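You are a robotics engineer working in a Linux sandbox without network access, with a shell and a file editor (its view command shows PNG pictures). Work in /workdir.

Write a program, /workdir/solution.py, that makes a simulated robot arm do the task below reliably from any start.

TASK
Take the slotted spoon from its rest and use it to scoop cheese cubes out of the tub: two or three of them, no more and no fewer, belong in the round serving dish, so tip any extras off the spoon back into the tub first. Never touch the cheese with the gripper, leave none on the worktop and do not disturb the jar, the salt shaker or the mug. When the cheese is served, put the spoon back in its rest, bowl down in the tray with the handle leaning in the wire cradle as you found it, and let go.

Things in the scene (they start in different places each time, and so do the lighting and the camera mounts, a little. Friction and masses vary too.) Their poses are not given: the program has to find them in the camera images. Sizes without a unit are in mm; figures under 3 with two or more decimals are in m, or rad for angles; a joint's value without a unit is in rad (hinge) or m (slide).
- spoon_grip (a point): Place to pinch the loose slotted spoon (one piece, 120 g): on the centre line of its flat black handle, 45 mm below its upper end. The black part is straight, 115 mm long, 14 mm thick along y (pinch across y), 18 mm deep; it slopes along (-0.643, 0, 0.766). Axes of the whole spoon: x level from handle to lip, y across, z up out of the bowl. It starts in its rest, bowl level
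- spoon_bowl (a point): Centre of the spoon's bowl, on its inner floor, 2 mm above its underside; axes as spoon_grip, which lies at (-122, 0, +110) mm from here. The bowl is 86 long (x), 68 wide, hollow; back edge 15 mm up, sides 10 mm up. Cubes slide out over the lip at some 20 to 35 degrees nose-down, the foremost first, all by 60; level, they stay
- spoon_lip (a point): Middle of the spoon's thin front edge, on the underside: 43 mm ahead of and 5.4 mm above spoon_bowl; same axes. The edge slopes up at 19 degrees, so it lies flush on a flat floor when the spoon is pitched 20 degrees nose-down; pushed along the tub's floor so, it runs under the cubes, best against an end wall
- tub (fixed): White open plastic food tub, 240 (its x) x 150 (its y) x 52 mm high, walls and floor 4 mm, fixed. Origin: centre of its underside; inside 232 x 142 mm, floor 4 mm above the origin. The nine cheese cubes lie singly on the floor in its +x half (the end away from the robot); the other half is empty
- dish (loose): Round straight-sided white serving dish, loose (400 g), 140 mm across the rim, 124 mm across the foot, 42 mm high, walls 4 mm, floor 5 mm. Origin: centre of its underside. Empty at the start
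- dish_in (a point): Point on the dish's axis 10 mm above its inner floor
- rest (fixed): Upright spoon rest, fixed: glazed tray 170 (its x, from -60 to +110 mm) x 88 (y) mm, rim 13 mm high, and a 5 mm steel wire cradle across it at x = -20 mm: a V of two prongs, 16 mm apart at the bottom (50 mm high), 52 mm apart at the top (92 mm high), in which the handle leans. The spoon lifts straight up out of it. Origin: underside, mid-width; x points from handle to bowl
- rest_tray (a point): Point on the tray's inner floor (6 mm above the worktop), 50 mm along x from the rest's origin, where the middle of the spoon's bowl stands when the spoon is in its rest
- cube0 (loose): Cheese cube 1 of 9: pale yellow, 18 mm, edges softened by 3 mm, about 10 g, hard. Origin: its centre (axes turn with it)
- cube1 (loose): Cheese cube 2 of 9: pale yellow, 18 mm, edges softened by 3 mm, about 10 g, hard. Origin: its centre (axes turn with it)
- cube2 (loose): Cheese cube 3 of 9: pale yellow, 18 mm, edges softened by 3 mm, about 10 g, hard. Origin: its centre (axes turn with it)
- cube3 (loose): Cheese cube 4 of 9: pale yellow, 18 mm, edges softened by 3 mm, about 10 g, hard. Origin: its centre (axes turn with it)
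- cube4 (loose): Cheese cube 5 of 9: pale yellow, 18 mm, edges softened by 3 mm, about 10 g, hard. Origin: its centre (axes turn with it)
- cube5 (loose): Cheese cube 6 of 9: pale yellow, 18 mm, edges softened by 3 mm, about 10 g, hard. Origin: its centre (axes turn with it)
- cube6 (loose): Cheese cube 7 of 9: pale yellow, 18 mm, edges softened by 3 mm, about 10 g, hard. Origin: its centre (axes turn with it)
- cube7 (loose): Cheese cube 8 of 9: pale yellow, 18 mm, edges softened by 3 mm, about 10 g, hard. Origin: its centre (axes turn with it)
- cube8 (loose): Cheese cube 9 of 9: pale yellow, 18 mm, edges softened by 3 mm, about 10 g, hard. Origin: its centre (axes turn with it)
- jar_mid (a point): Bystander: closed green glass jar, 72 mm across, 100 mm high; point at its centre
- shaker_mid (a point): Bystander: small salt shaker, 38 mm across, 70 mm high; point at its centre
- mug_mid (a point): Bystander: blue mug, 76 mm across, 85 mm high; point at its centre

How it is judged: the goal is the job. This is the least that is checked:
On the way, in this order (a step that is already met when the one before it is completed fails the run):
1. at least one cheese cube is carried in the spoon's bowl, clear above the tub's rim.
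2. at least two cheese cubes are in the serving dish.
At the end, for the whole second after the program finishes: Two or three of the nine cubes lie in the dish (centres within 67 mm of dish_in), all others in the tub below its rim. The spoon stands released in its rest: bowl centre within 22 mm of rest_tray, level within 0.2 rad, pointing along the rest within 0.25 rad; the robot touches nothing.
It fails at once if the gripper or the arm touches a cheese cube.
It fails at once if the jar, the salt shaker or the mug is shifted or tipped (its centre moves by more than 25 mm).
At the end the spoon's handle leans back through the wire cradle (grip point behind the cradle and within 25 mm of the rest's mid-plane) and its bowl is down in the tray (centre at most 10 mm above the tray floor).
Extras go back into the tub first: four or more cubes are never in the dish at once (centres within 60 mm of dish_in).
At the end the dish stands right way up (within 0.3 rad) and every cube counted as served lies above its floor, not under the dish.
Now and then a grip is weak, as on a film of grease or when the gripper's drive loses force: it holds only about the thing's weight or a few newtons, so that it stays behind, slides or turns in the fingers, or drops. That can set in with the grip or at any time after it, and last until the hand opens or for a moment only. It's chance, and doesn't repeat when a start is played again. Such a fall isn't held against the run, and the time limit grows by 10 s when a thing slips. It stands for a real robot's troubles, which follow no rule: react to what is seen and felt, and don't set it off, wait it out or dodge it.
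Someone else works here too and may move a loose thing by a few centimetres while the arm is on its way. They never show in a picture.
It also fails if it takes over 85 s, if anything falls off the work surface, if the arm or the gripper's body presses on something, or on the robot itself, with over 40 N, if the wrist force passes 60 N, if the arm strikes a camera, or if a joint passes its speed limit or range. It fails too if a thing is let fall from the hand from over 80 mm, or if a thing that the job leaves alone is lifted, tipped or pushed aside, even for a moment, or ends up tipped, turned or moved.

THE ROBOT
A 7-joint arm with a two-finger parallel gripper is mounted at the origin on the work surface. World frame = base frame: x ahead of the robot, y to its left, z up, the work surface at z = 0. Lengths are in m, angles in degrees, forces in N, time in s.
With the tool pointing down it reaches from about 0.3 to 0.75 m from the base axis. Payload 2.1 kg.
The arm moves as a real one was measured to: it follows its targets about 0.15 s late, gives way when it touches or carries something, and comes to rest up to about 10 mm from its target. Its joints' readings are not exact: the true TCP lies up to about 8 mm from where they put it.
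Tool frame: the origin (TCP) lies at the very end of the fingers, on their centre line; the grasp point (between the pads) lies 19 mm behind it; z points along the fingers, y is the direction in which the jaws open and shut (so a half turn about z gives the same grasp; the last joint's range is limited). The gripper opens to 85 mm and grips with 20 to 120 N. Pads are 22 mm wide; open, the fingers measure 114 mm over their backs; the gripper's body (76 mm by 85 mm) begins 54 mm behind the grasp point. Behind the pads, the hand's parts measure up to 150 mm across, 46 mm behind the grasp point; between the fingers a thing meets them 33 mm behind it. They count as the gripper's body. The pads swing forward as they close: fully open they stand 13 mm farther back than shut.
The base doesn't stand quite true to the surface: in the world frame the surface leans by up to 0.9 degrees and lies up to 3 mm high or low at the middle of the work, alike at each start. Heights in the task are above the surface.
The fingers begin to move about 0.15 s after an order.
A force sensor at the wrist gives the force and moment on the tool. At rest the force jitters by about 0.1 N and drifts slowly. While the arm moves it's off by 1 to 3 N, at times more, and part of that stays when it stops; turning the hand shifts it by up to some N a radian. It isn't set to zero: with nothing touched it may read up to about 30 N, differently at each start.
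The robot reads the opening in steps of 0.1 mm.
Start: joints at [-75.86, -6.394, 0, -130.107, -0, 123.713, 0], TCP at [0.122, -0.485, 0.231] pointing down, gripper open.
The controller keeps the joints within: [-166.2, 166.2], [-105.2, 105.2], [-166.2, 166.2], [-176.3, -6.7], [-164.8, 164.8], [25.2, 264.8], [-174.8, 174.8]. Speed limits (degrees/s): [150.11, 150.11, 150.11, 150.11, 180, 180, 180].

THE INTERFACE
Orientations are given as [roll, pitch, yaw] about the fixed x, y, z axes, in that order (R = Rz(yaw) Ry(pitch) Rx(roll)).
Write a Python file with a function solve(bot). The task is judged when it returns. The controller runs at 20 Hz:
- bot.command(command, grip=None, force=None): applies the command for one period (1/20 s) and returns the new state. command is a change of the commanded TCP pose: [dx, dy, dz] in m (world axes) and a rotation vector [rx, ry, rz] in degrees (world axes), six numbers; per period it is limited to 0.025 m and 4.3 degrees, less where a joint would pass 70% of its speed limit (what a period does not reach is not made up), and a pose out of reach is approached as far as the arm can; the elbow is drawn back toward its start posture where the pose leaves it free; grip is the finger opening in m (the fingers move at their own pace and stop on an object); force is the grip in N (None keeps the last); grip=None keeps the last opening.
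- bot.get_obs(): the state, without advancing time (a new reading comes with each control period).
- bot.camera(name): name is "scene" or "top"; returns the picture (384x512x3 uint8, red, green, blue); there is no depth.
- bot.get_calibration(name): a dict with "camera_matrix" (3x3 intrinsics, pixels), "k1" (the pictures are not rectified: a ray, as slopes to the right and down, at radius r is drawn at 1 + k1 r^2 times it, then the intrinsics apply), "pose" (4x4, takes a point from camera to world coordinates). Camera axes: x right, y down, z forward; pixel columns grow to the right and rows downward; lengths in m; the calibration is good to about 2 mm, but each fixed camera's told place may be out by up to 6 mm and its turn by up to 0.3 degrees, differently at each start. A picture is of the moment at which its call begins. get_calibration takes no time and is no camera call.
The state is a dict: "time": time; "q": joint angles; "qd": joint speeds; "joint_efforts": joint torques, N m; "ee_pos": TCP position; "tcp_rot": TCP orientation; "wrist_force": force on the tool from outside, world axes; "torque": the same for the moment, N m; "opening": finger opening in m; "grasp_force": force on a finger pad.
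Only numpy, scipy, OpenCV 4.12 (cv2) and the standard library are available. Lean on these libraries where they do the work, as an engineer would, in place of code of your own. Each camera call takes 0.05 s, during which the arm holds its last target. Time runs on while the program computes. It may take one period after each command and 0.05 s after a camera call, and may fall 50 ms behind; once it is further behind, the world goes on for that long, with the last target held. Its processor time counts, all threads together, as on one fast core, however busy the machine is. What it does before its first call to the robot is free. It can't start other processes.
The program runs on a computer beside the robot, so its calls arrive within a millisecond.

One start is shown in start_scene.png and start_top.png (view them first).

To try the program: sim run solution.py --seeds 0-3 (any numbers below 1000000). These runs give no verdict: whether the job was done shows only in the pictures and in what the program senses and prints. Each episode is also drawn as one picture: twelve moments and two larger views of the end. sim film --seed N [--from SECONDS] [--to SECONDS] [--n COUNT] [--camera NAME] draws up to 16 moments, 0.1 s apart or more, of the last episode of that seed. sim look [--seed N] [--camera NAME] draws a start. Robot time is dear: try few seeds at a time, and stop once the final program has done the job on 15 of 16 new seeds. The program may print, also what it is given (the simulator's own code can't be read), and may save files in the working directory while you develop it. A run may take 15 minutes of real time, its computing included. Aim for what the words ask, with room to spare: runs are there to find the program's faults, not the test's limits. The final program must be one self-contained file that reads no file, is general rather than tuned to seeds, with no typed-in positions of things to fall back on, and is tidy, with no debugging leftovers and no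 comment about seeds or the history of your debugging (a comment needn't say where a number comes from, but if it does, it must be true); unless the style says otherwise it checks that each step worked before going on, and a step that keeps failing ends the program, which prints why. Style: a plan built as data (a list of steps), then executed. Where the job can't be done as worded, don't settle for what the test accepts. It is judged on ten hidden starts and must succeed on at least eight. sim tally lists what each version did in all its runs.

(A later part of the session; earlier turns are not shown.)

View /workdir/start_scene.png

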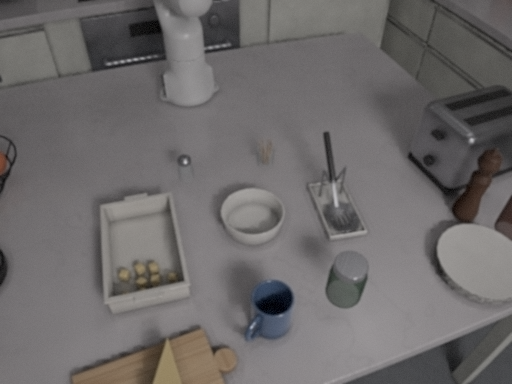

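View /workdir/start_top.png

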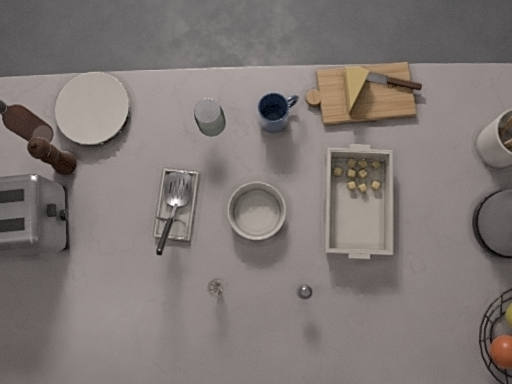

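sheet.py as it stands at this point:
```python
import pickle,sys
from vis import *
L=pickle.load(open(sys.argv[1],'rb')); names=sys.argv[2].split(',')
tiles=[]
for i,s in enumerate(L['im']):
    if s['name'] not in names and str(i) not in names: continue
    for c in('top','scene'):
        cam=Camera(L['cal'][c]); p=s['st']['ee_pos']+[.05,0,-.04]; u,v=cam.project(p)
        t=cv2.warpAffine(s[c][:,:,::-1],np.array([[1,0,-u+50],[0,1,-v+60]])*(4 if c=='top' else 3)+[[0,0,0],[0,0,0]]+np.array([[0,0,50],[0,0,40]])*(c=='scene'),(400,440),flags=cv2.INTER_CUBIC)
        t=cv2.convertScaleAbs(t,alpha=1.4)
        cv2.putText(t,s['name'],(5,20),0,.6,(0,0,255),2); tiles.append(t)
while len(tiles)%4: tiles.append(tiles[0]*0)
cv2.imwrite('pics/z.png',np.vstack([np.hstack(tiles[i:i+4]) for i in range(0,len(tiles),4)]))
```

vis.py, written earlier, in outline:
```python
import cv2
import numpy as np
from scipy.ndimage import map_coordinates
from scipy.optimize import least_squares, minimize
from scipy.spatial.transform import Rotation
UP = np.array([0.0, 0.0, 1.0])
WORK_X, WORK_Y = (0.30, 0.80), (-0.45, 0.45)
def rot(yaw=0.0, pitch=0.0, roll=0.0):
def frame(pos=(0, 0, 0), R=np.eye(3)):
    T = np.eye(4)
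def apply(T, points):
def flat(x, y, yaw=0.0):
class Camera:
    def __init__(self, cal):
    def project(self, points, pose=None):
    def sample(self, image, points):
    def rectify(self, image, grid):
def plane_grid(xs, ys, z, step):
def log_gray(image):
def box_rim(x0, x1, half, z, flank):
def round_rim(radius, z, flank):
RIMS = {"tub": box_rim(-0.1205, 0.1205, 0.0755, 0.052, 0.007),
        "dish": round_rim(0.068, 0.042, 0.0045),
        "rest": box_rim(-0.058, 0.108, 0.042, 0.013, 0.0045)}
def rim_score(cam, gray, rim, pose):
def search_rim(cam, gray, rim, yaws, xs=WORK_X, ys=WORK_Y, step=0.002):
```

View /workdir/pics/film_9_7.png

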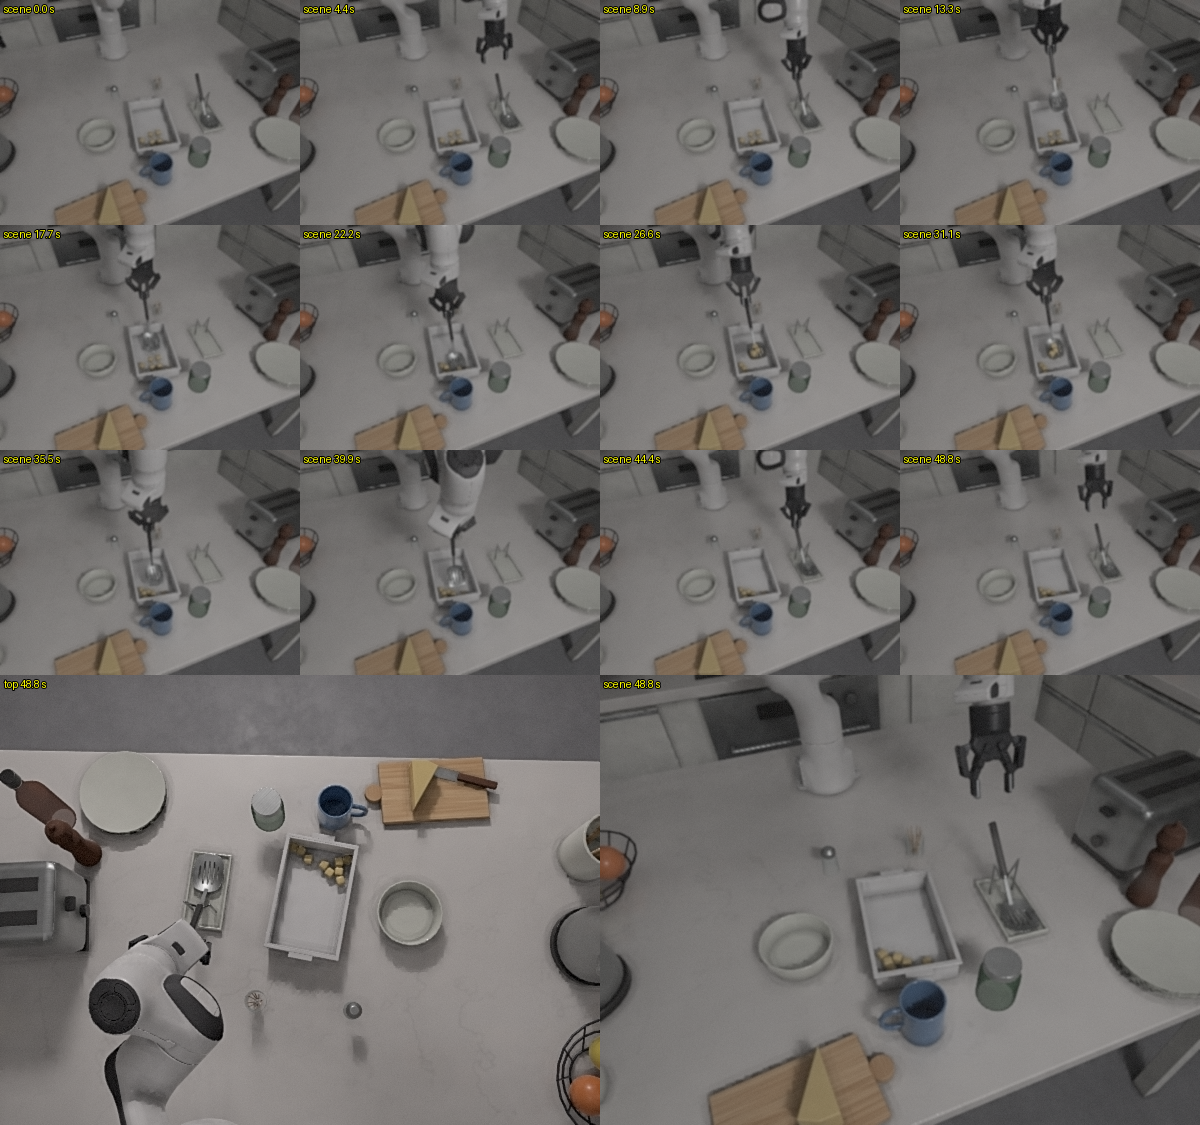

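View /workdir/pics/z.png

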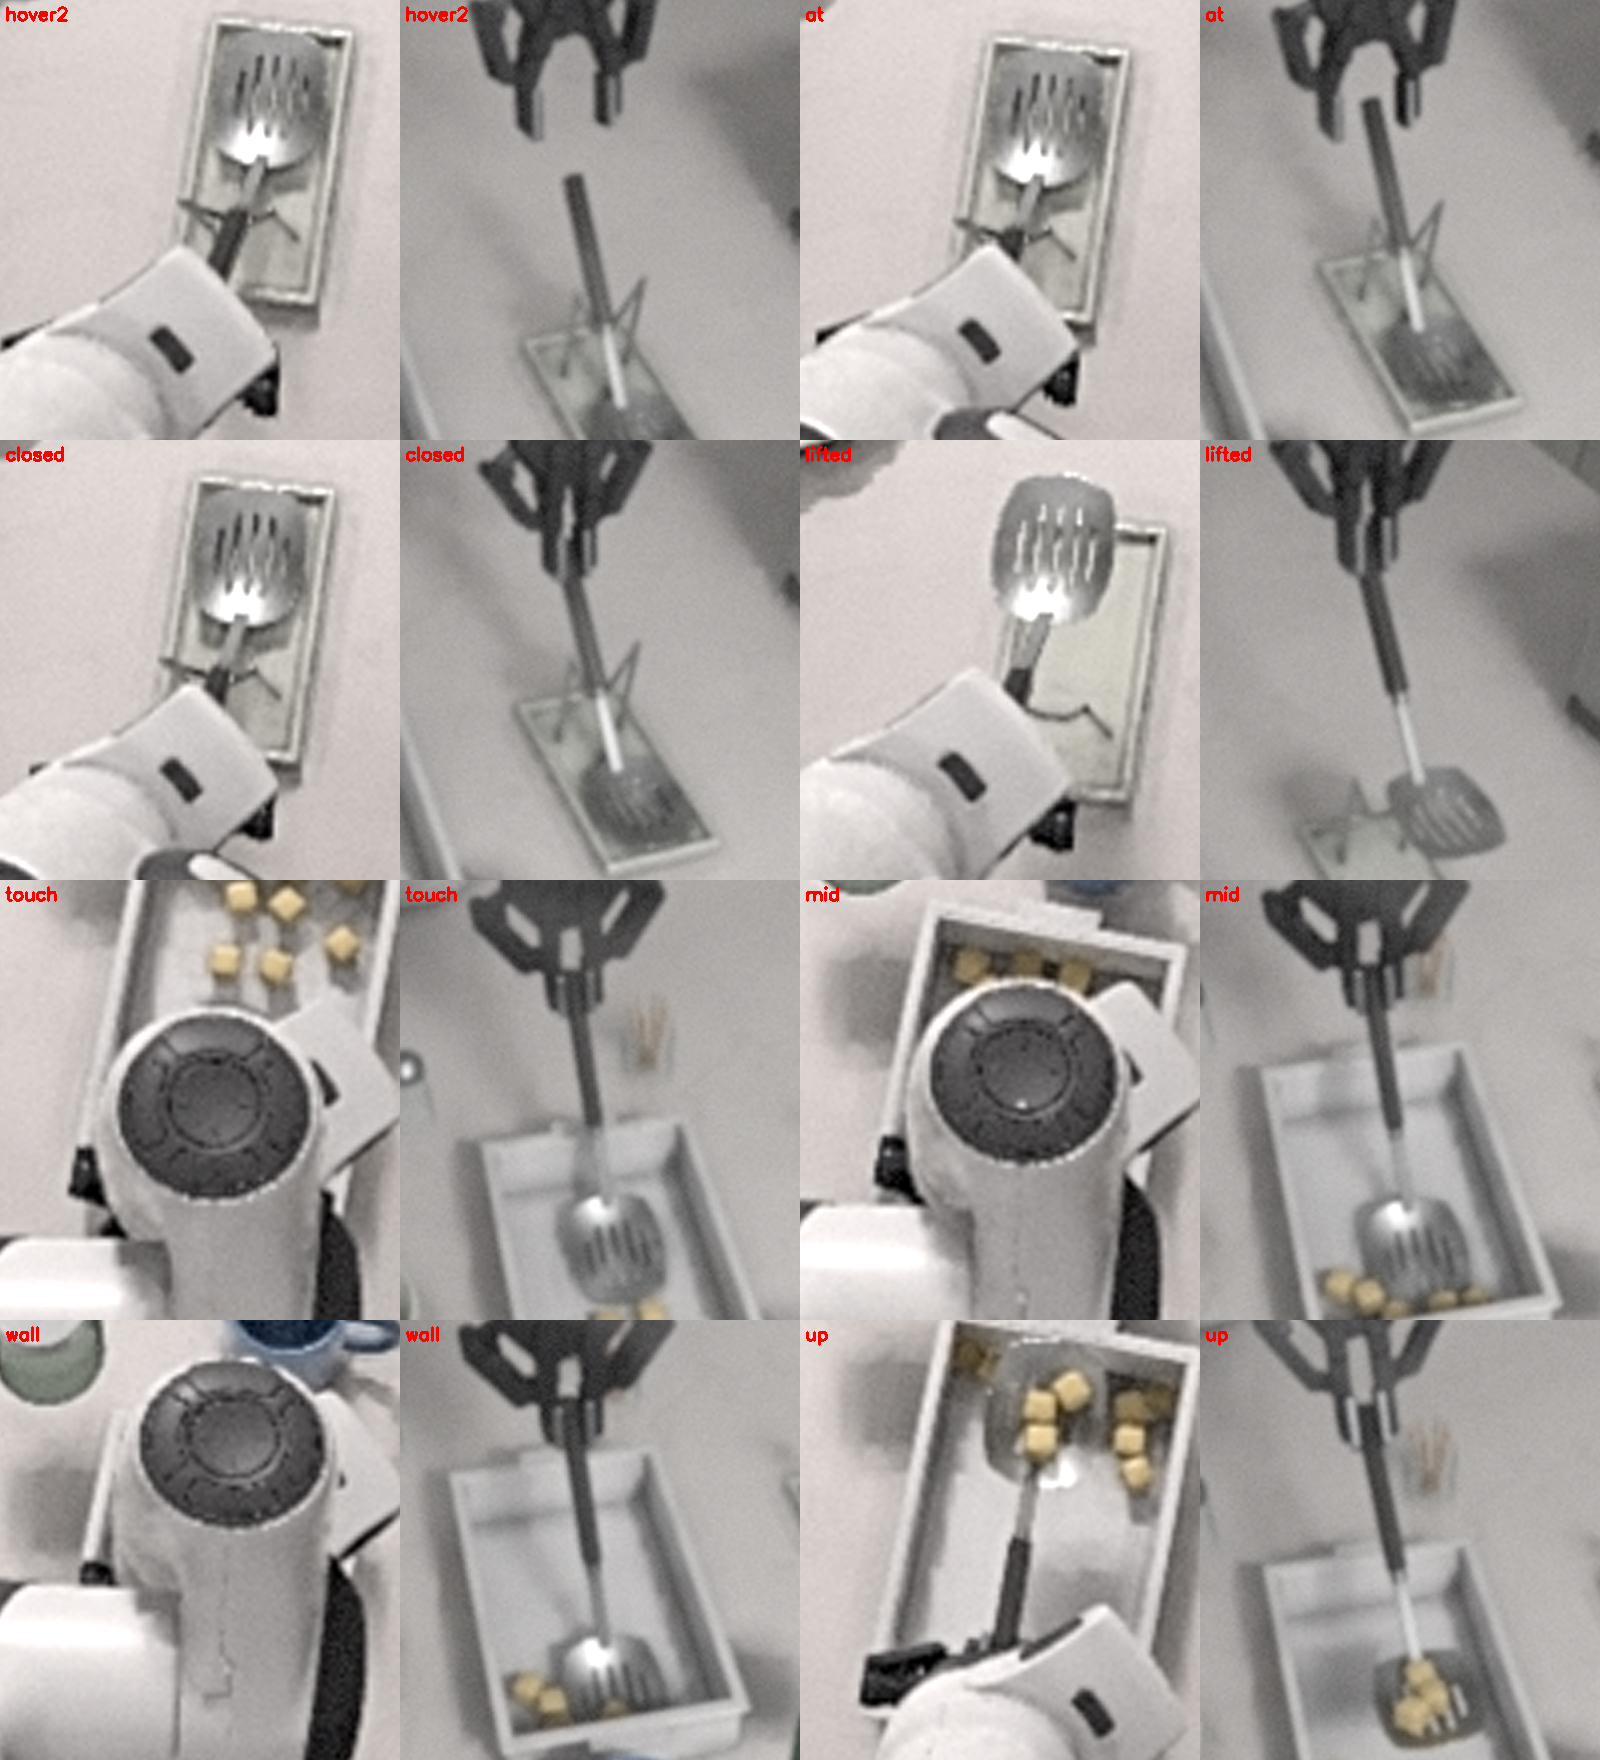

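```bash
cd /workdir; python3 sheet.py data/e1.pkl level,t10,t22,t25,t28,t31,t34,set; python3 - <<'E'
import pickle
from vis import *
np.set_printoptions(suppress=True,linewidth=200)
L=pickle.load(open('data/e1.pkl','rb'))
G=frame((-.1355,0,.126),rot(0,-20,180))@frame((0,0,.019));lip=np.linalg.inv(G)@frame((.043,0,.0034))
for s in L['s'][::3]:
  if 8<s['time']<27 or 42.5<s['time']<46:
    P=frame(s['ee_pos'],rot(*s['tcp_rot'][::-1]))
    print(round(s['time'],2),((s['des']@lip)[:3,3]*1e3).round(),((P@lip)[:3,3]*1e3).round(),s['tcp_rot'][1].round(1),s['wrist_force'].round(1),s['torque'].round(2),s['opening'],round(s['grasp_force']))
E
```

View /workdir/pics/z.png

```text
8.07 [689. 222.  11.] [691. 222.  13.] -20.5 [ 0.9 -6.3  0.7] [-0.04  0.47 -0.14] 0.050008000000000004 0
8.32 [689. 222.  11.] [690. 222.  12.] -20.3 [ 1.  -6.5  0.5] [-0.03  0.47 -0.14] 0.050008000000000004 0
8.47 [689. 222.  11.] [690. 222.  12.] -20.3 [ 1.1 -6.5  0.5] [-0.03  0.45 -0.13] 0.036708000000000005 0
8.62 [689. 222.  11.] [690. 222.  12.] -20.2 [-1.  -4.4  0.9] [1.12 1.3  0.53] 0.014364 20
8.78 [689. 222.  11.] [690. 225.  13.] -20.3 [ 0.9 -6.4 -0.2] [ 0.05  0.6  -0.1 ] 0.012369000000000002 78
8.93 [689. 222.  11.] [690. 225.  13.] -20.3 [ 0.6 -5.3  0.1] [0.31 0.69 0.03] 0.012369000000000002 78
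9.07 [689. 222.  11.] [690. 225.  13.] -20.3 [ 0.7 -5.1  0.5] [0.34 0.64 0.05] 0.012369000000000002 78
9.22 [689. 222.  11.] [690. 225.  12.] -20.3 [ 0.8 -5.   0.7] [0.37 0.55 0.05] 0.012369000000000002 78
9.47 [689. 222.  16.] [690. 225.  12.] -20.3 [ 0.7 -5.2  0.7] [0.32 0.55 0.05] 0.012369000000000002 78
9.62 [689. 222.  29.] [691. 226.  13.] -20.2 [ 0.1 -6.1 -0.5] [-0.09  0.85 -0.15] 0.012369000000000002 78
9.78 [689. 222.  46.] [695. 228.  21.] -20.3 [ 0.6 -6.9 -1.8] [-0.15  0.82 -0.17] 0.012369000000000002 78
9.93 [689. 222.  66.] [701. 231.  42.] -20.9 [ 1.7 -7.2 -1. ] [-0.04  0.67 -0.13] 0.012369000000000002 78
10.07 [689. 222.  87.] [702. 230.  66.] -21.2 [ 0.8 -6.1 -1.2] [-0.05  0.68 -0.13] 0.012369000000000002 78
10.22 [689. 222. 104.] [701. 229.  88.] -21.3 [ 1.1 -5.5 -0.7] [-0.06  0.69 -0.13] 0.012369000000000002 78
10.38 [689. 222. 117.] [700. 228. 106.] -21.3 [ 0.4 -6.8 -0.1] [-0.05  0.69 -0.13] 0.012369000000000002 78
10.53 [689. 222. 121.] [700. 227. 118.] -21.2 [ 1.  -7.   0.3] [-0.06  0.67 -0.13] 0.012369000000000002 78
10.68 [689. 222. 121.] [698. 227. 121.] -21.1 [ 0.9 -6.4  0.1] [-0.05  0.68 -0.13] 0.012369000000000002 78
10.82 [689. 222. 121.] [698. 226. 121.] -21.0 [ 1.1 -6.4 -0.3] [-0.06  0.69 -0.14] 0.012369000000000002 78
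10.97 [689. 222. 121.] [696. 226. 120.] -20.8 [ 1.4 -6.3 -0.8] [-0.04  0.68 -0.13] 0.012369000000000002 78
11.12 [689. 222. 121.] [694. 225. 118.] -20.4 [ 1.  -6.2 -1.1] [-0.04  0.69 -0.13] 0.012369000000000002 78
11.28 [689. 222. 121.] [691. 223. 120.] -20.1 [ 1.1 -6.4 -0.2] [-0.03  0.67 -0.14] 0.012369000000000002 78
11.43 [689. 222. 121.] [689. 222. 122.] -20.0 [ 1.1 -6.6 -0.5] [-0.04  0.65 -0.13] 0.012369000000000002 78
11.68 [689. 222. 121.] [688. 222. 123.] -19.9 [ 1.3 -6.5 -0.6] [-0.02  0.66 -0.14] 0.012369000000000002 78
11.82 [687. 216. 121.] [688. 222. 122.] -19.8 [ 1.2 -6.3 -0.9] [ 0.    0.65 -0.11] 0.012369000000000002 78
11.97 [682. 204. 121.] [686. 217. 121.] -19.3 [ 1.3 -5.3 -0.8] [ 0.04  0.66 -0.1 ] 0.012369000000000002 78
12.12 [676. 187. 121.] [684. 204. 121.] -18.2 [ 1.3 -5.7 -0.3] [ 0.01  0.62 -0.11] 0.012369000000000002 78
12.28 [669. 167. 121.] [679. 186. 122.] -16.8 [ 1.5 -6.  -0.7] [ 0.01  0.56 -0.11] 0.012369000000000002 78
12.43 [661. 143. 121.] [672. 163. 123.] -15.0 [ 1.1 -6.5 -0.8] [-0.01  0.5  -0.11] 0.012369000000000002 78
12.57 [652. 118. 121.] [664. 138. 123.] -13.0 [ 1.2 -7.  -0.7] [-0.03  0.45 -0.1 ] 0.012369000000000002 78
12.72 [643.  93. 121.] [654. 112. 123.] -10.9 [ 1.1 -6.4 -0.4] [-0.03  0.38 -0.09] 0.012369000000000002 78
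12.88 [634.  69. 120.] [643.  85. 122.] -8.8 [ 0.1 -5.8 -0.6] [-0.06  0.34 -0.11] 0.012369000000000002 78
13.03 [626.  46. 120.] [634.  60. 123.] -6.7 [ 1.9 -6.2  0.2] [-0.07  0.26 -0.1 ] 0.012369000000000002 78
13.18 [619.  27. 120.] [626.  38. 123.] -4.8 [ 1.5 -6.5 -0.8] [-0.09  0.19 -0.1 ] 0.012369000000000002 78
13.32 [613.  12. 120.] [618.  19. 123.] -3.0 [ 2.1 -7.4 -1.2] [-0.1   0.16 -0.08] 0.012369000000000002 78
13.47 [609.   1. 120.] [611.   4. 124.] -1.7 [ 1.7 -6.9 -0.7] [-0.12  0.12 -0.09] 0.012369000000000002 78
13.62 [608.  -2. 120.] [607.  -5. 125.] -0.9 [ 1.4 -6.7 -0.5] [-0.13  0.11 -0.09] 0.012369000000000002 78
13.78 [608.  -2. 120.] [605.  -8. 125.] -0.5 [ 1.4 -6.6 -0.4] [-0.13  0.08 -0.08] 0.012369000000000002 78
13.93 [608.  -2. 120.] [604.  -7. 125.] -0.4 [ 1.3 -6.5 -0.7] [-0.09  0.07 -0.08] 0.012369000000000002 78
14.07 [608.  -2. 120.] [604.  -6. 124.] -0.3 [ 1.1 -6.4 -0.4] [-0.1   0.08 -0.08] 0.012369000000000002 78
14.22 [608.  -2. 120.] [604.  -4. 122.] -0.1 [ 0.7 -6.4 -0.2] [-0.12  0.08 -0.08] 0.012369000000000002 78
14.38 [608.  -2. 120.] [605.  -3. 120.] 0.2 [ 1.5 -6.6 -0.5] [-0.12  0.05 -0.08] 0.012369000000000002 78
14.53 [608.  -2. 120.] [607.  -2. 119.] 0.3 [ 1.2 -6.3 -0.7] [-0.13  0.05 -0.08] 0.012369000000000002 78
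14.78 [608.  -2. 119.] [608.  -2. 119.] 0.3 [ 1.2 -6.5 -0.4] [-0.13  0.05 -0.08] 0.012369000000000002 78
14.93 [607.  -2. 111.] [608.  -2. 119.] 0.3 [ 1.  -6.4  0.3] [-0.13  0.06 -0.09] 0.012369000000000002 78
15.07 [605.  -2.  95.] [604.  -2. 112.] 1.0 [ 1.9 -6.7  0.8] [-0.11 -0.01 -0.08] 0.012369000000000002 78
15.22 [603.  -1.  75.] [596.  -2.  94.] 2.2 [ 2.  -6.7  0.3] [-0.12  0.01 -0.08] 0.012369000000000002 78
15.38 [601.  -1.  55.] [593.  -2.  72.] 2.7 [ 1.7 -6.3 -0. ] [-0.12 -0.03 -0.07] 0.012369000000000002 78
15.53 [599.  -1.  39.] [591.  -1.  51.] 3.0 [ 0.8 -6.3 -0.8] [-0.12 -0.02 -0.07] 0.012369000000000002 78
15.68 [598.  -0.  31.] [589.  -1.  35.] 3.1 [ 1.  -6.4 -1.1] [-0.12 -0.02 -0.08] 0.012369000000000002 78
15.82 [598.  -0.  30.] [589.  -1.  27.] 3.1 [ 1.3 -6.6 -1.2] [-0.13 -0.02 -0.07] 0.012369000000000002 78
15.97 [598.  -0.  30.] [590.  -1.  27.] 3.0 [ 1.1 -6.3 -0.3] [-0.12 -0.02 -0.07] 0.012369000000000002 78
16.12 [598.  -0.  30.] [591.  -1.  27.] 2.9 [ 1.2 -6.2 -0.2] [-0.12 -0.01 -0.07] 0.012369000000000002 78
16.27 [598.  -0.  30.] [595.  -0.  28.] 2.3 [ 1.5 -6.2 -0.4] [-0.12 -0.01 -0.07] 0.012369000000000002 78
16.43 [598.  -0.  30.] [598.  -0.  27.] 1.8 [ 1.5 -6.7 -0.3] [-0.13 -0.   -0.07] 0.012369000000000002 78
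16.57 [598.  -0.  30.] [599.  -0.  26.] 1.4 [ 1.4 -6.4 -0.3] [-0.13  0.03 -0.07] 0.012369000000000002 78
16.73 [598.  -0.  30.] [600.  -0.  27.] 1.1 [ 1.5 -6.3 -0.4] [-0.12  0.02 -0.08] 0.012369000000000002 78
16.98 [598.  -0.  30.] [600.  -0.  30.] 0.9 [ 1.2 -6.5 -0.4] [-0.13  0.04 -0.09] 0.012369000000000002 78
17.12 [598.  -0.  29.] [599.  -0.  30.] 0.8 [ 1.3 -6.4 -0.4] [-0.12  0.05 -0.08] 0.012369000000000002 78
17.27 [598.  -0.  27.] [599.  -0.  29.] 0.8 [ 1.5 -6.6 -0.5] [-0.13  0.03 -0.08] 0.012369000000000002 78
17.43 [598.  -0.  25.] [599.  -0.  28.] 0.8 [ 1.3 -6.6 -0.3] [-0.13  0.04 -0.08] 0.012369000000000002 78
17.57 [598.  -0.  23.] [598.  -0.  27.] 0.8 [ 1.5 -6.4 -0.3] [-0.13  0.04 -0.08] 0.012369000000000002 78
17.73 [598.  -0.  20.] [598.   0.  25.] 0.7 [ 1.4 -6.5 -0.4] [-0.14  0.05 -0.08] 0.012369000000000002 78
17.88 [598.  -0.  17.] [597.   0.  24.] 0.6 [ 1.3 -6.4 -0.6] [-0.13  0.04 -0.08] 0.012369000000000002 78
18.02 [598.  -0.  14.] [597.   0.  22.] 0.5 [ 1.6 -6.6  0. ] [-0.12  0.05 -0.07] 0.012369000000000002 78
18.18 [598.  -0.  11.] [596.   0.  20.] 0.5 [ 1.3 -6.4 -0.3] [-0.13  0.05 -0.08] 0.012369000000000002 78
18.32 [598.  -0.   8.] [596.   0.  17.] 0.4 [ 1.1 -6.4 -0.1] [-0.11  0.05 -0.08] 0.012369000000000002 78
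18.48 [598.  -0.   4.] [596.   0.  13.] 0.4 [ 1.  -6.4 -0.2] [-0.12  0.06 -0.08] 0.012369000000000002 78
18.62 [598.  -0.   1.] [596.   0.  10.] 0.4 [ 1.5 -6.5 -0.5] [-0.12  0.06 -0.07] 0.012369000000000002 78
18.77 [598.  -0.  -2.] [596.   0.   6.] 0.4 [ 1.  -6.4  0.3] [-0.12  0.14 -0.08] 0.012369000000000002 78
18.93 [598.  -0.  -5.] [598.   1.   6.] 0.2 [ 0.8 -6.3  2.3] [-0.16 -0.04 -0.09] 0.012369000000000002 78
19.07 [598.  -0.  -8.] [599.   1.   5.] -0.0 [ 0.5 -6.4  3.5] [-0.17 -0.09 -0.09] 0.012369000000000002 78
19.23 [598.  -0.  -9.] [600.   1.   4.] -0.2 [ 0.3 -6.4  4.6] [-0.19 -0.13 -0.09] 0.012369000000000002 79
19.38 [598.  -0.  -9.] [601.   1.   4.] -0.4 [ 0.3 -6.3  4.6] [-0.18 -0.13 -0.09] 0.012369000000000002 79
19.52 [598.  -0.  -9.] [601.   1.   4.] -0.4 [ 0.2 -6.3  4.5] [-0.18 -0.12 -0.09] 0.012369000000000002 79
19.77 [599.  -0.  -9.] [601.   1.   4.] -0.4 [ 0.2 -6.3  4.5] [-0.19 -0.13 -0.1 ] 0.012369000000000002 79
19.93 [602.  -1.  -9.] [601.   1.   5.] -0.4 [ 0.2 -6.1  4.4] [-0.16 -0.12 -0.08] 0.012369000000000002 79
20.07 [608.  -2.  -9.] [603.   0.   5.] -0.6 [ 0.2 -6.   4.5] [-0.1  -0.11 -0.06] 0.012369000000000002 79
20.23 [616.  -3.  -9.] [608.  -1.   5.] -0.7 [ 0.5 -5.4  3.7] [-0.09 -0.03 -0.08] 0.012369000000000002 79
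20.38 [626.  -5.  -9.] [616.  -3.   5.] -0.9 [ 0.2 -6.   3.1] [-0.12 -0.04 -0.08] 0.012369000000000002 79
20.52 [636.  -7.  -9.] [627.  -4.   5.] -1.1 [ 0.  -6.4  3.1] [-0.12 -0.04 -0.07] 0.012369000000000002 79
20.68 [646.  -9.  -9.] [640.  -6.   5.] -1.4 [ 0.4 -6.4  3.3] [-0.12 -0.04 -0.07] 0.012369000000000002 79
20.82 [655. -10.  -9.] [651.  -8.   6.] -1.7 [ 0.8 -6.   3.7] [-0.12 -0.03 -0.07] 0.012369000000000002 79
20.98 [662. -11.  -9.] [662. -10.   6.] -1.9 [ 0.7 -6.2  3.5] [-0.11 -0.02 -0.07] 0.012369000000000002 79
21.12 [666. -12.  -9.] [671. -11.   6.] -2.2 [ 0.7 -6.   3.5] [-0.13 -0.04 -0.07] 0.012369000000000002 78
21.38 [667. -12.  -9.] [679. -12.   6.] -2.3 [ 0.3 -6.1  3.8] [-0.14 -0.04 -0.08] 0.012369000000000002 78
21.52 [668. -12.  -9.] [679. -12.   6.] -2.4 [ 0.4 -6.3  3.5] [-0.14 -0.07 -0.08] 0.012369000000000002 78
21.68 [670. -13.  -9.] [679. -12.   6.] -2.3 [ 0.2 -6.3  3.6] [-0.13  0.02 -0.08] 0.012369000000000002 78
21.82 [673. -13.  -9.] [681. -13.   6.] -2.3 [ 0.3 -6.4  3.4] [-0.1   0.01 -0.07] 0.012369000000000002 78
21.98 [676. -14.  -9.] [683. -13.   6.] -2.4 [ 0.2 -5.9  3.2] [-0.11 -0.01 -0.07] 0.012369000000000002 78
22.12 [680. -14.  -9.] [687. -14.   6.] -2.4 [ 0.3 -6.4  3. ] [-0.12  0.   -0.08] 0.012369000000000002 78
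22.27 [685. -15.  -9.] [691. -15.   6.] -2.4 [-0.1 -6.5  3.4] [-0.09  0.08 -0.06] 0.012369000000000002 78
22.43 [690. -16.  -9.] [695. -15.   6.] -2.4 [ 0.7 -6.5  3.3] [-0.1   0.03 -0.07] 0.012369000000000002 79
22.57 [695. -17.  -9.] [700. -16.   6.] -2.4 [ 0.4 -6.2  3.6] [-0.08  0.04 -0.08] 0.012369000000000002 78
22.73 [701. -18.  -9.] [705. -18.   7.] -2.4 [ 0.4 -6.3  3.2] [-0.09  0.02 -0.08] 0.012369000000000002 78
22.88 [706. -19.  -9.] [707. -18.   7.] -2.1 [-2.7 -5.5  5.9] [ 0.01  0.91 -0.05] 0.012369000000000002 79
23.02 [712. -20.  -9.] [708. -18.   7.] -1.6 [-5.3 -5.6  7.8] [ 0.09  1.62 -0.04] 0.012369000000000002 79
23.18 [717. -21.  -9.] [708. -18.   8.] -1.1 [-7.4 -4.9 10.3] [ 0.2   2.33 -0.02] 0.012369000000000002 79
23.32 [719. -21.  -9.] [709. -19.   8.] -0.6 [-9.  -4.9 11.3] [ 0.3   2.89 -0.01] 0.012369000000000002 80
23.48 [719. -21.  -9.] [708. -19.   8.] -0.3 [-9.4 -4.9 12.4] [ 0.25  2.97 -0.02] 0.012369000000000002 80
23.73 [719. -21.  -9.] [708. -19.   8.] -0.2 [-9.4 -5.1 12.4] [ 0.22  2.93 -0.03] 0.012369000000000002 80
23.88 [718. -21.  -7.] [708. -18.   8.] -0.2 [-8.8 -5.3 12.9] [ 0.09  2.79 -0.06] 0.012369000000000002 80
24.02 [717. -21.  -5.] [706. -17.   6.] -0.3 [-10.2  -6.1  18.5] [-0.31  2.79 -0.18] 0.012369000000000002 80
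24.18 [715. -20.  -2.] [706. -16.   6.] -2.1 [-9.7 -7.2 19.2] [-0.61  2.61 -0.28] 0.012369000000000002 80
24.32 [713. -20.   1.] [707. -16.   6.] -5.4 [-9.  -7.2 17.2] [-0.61  2.09 -0.33] 0.012369000000000002 80
24.48 [711. -20.   4.] [707. -15.   6.] -9.4 [-8.3 -6.8 14.9] [-0.35  1.54 -0.27] 0.012369000000000002 80
24.62 [710. -19.   8.] [708. -15.   8.] -13.7 [-6.8 -6.1 11.1] [-0.18  0.99 -0.21] 0.012369000000000002 79
24.77 [708. -19.  10.] [709. -14.  10.] -17.9 [-4.1 -5.8  8.6] [-0.07  0.56 -0.18] 0.012369000000000002 79
24.93 [707. -19.  12.] [709. -15.  13.] -21.5 [ 1.4 -5.7  0.9] [ 0.1   0.2  -0.04] 0.012369000000000002 78
25.07 [706. -19.  13.] [706. -17.  15.] -24.0 [ 0.5 -6.8 -0.4] [ 0.09  0.64 -0.1 ] 0.012369000000000002 78
25.32 [706. -19.  15.] [702. -20.  16.] -25.5 [ 0.9 -6.3 -0.5] [ 0.09  0.85 -0.14] 0.012369000000000002 78
25.48 [704. -19.  22.] [703. -19.  17.] -25.6 [ 1.1 -6.1 -0.8] [ 0.11  0.92 -0.13] 0.012369000000000002 78
25.62 [702. -18.  33.] [706. -18.  21.] -25.8 [ 0.8 -7.1 -1.4] [ 0.04  1.01 -0.17] 0.012369000000000002 78
25.77 [699. -18.  47.] [713. -13.  32.] -26.1 [-0.8 -6.1 -1.9] [ 0.16  1.66 -0.15] 0.012369000000000002 78
25.93 [695. -17.  61.] [712. -12.  46.] -26.0 [ 0.5 -5.8 -1.8] [ 0.11  1.19 -0.12] 0.012369000000000002 78
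26.07 [692. -16.  74.] [711. -14.  66.] -26.0 [ 1.1 -6.8 -1.1] [ 0.03  0.87 -0.16] 0.012369000000000002 78
26.23 [690. -16.  84.] [707. -15.  81.] -25.8 [ 0.9 -6.9 -1.1] [ 0.03  0.89 -0.15] 0.012369000000000002 78
26.38 [689. -16.  90.] [703. -15.  91.] -25.4 [ 0.8 -6.2 -0.3] [ 0.04  0.87 -0.15] 0.012369000000000002 78
26.52 [689. -16.  90.] [700. -14.  95.] -25.1 [ 1.4 -6.7 -0.7] [ 0.03  0.86 -0.16] 0.012369000000000002 78
26.68 [689. -16.  90.] [698. -12.  95.] -24.9 [ 1.2 -6.8 -0.7] [ 0.03  0.9  -0.14] 0.012369000000000002 78
26.82 [689. -16.  90.] [697. -10.  93.] -24.7 [ 1.1 -6.2 -1. ] [ 0.04  0.89 -0.13] 0.012369000000000002 78
42.62 [689. 222. 131.] [692. 225. 134.] -20.5 [ 1.  -6.4 -0.6] [-0.04  0.69 -0.14] 0.012236 84
42.88 [689. 222. 128.] [691. 225. 133.] -20.5 [ 0.8 -6.7 -0.3] [-0.04  0.67 -0.13] 0.012236 84
43.02 [689. 222. 119.] [690. 223. 131.] -20.3 [ 1.2 -6.4  0.2] [-0.01  0.63 -0.11] 0.012236 84
43.17 [689. 222. 105.] [684. 217. 123.] -20.0 [ 2.  -6.8 -0.1] [-0.04  0.68 -0.13] 0.012236 84
43.33 [689. 222.  89.] [681. 214. 111.] -19.9 [ 0.9 -6.8  0.1] [-0.01  0.66 -0.14] 0.012236 84
43.48 [689. 222.  71.] [680. 213.  94.] -19.8 [ 1.5 -6.9 -0.2] [-0.02  0.67 -0.13] 0.012236 84
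43.62 [689. 222.  54.] [681. 212.  75.] -19.8 [ 0.7 -6.8 -1. ] [-0.    0.67 -0.12] 0.012236 84
43.77 [689. 222.  37.] [681. 212.  57.] -19.8 [ 1.5 -6.1  0.3] [ 0.02  0.65 -0.12] 0.012236 84
43.92 [689. 222.  24.] [683. 214.  43.] -20.1 [ 1.8 -5.6 -0.2] [0.41 0.36 0.09] 0.012236 84
44.08 [689. 222.  15.] [685. 219.  32.] -20.4 [ 2.5 -4.4  0.7] [0.71 0.16 0.26] 0.012236 84
44.23 [689. 222.  11.] [686. 222.  25.] -20.7 [ 2.  -3.8  0.6] [0.88 0.05 0.36] 0.012236 84
44.38 [689. 222.  11.] [687. 223.  22.] -20.9 [ 2.1 -3.7  1.1] [0.89 0.11 0.36] 0.012236 84
44.52 [689. 222.  11.] [687. 223.  22.] -20.9 [ 2.4 -3.5  0.5] [0.94 0.16 0.38] 0.012236 84
44.67 [689. 222.  11.] [687. 223.  22.] -20.9 [ 2.2 -3.5  0.3] [0.96 0.21 0.38] 0.012236 84
44.92 [689. 222.  11.] [687. 223.  22.] -21.0 [ 1.9 -3.4  0.5] [0.96 0.26 0.38] 0.012236 84
45.08 [689. 222.  11.] [688. 221.  22.] -20.9 [ 0.8 -6.2  0.6] [-0.01  0.49 -0.12] 0.025536000000000003 0
45.23 [689. 222.  11.] [689. 217.  22.] -21.0 [ 1.1 -6.7  0.7] [-0.06  0.48 -0.14] 0.047880000000000006 0
45.38 [689. 222.  11.] [689. 217.  22.] -21.0 [ 0.9 -6.3  0.6] [-0.02  0.48 -0.12] 0.059983 0
45.52 [689. 222.  11.] [689. 218.  22.] -21.0 [ 1.1 -6.3  0.5] [-0.02  0.47 -0.12] 0.059983 0
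45.67 [689. 222.  11.] [689. 217.  22.] -21.0 [ 1.1 -6.5  0.5] [-0.02  0.48 -0.14] 0.059983 0
45.83 [689. 222.  11.] [689. 217.  22.] -21.0 [ 1.1 -6.3  0.6] [-0.02  0.47 -0.12] 0.059983 0
45.98 [687. 222.  16.] [689. 217.  22.] -21.0 [ 1.  -6.3  0.6] [-0.03  0.48 -0.14] 0.059983 0
```

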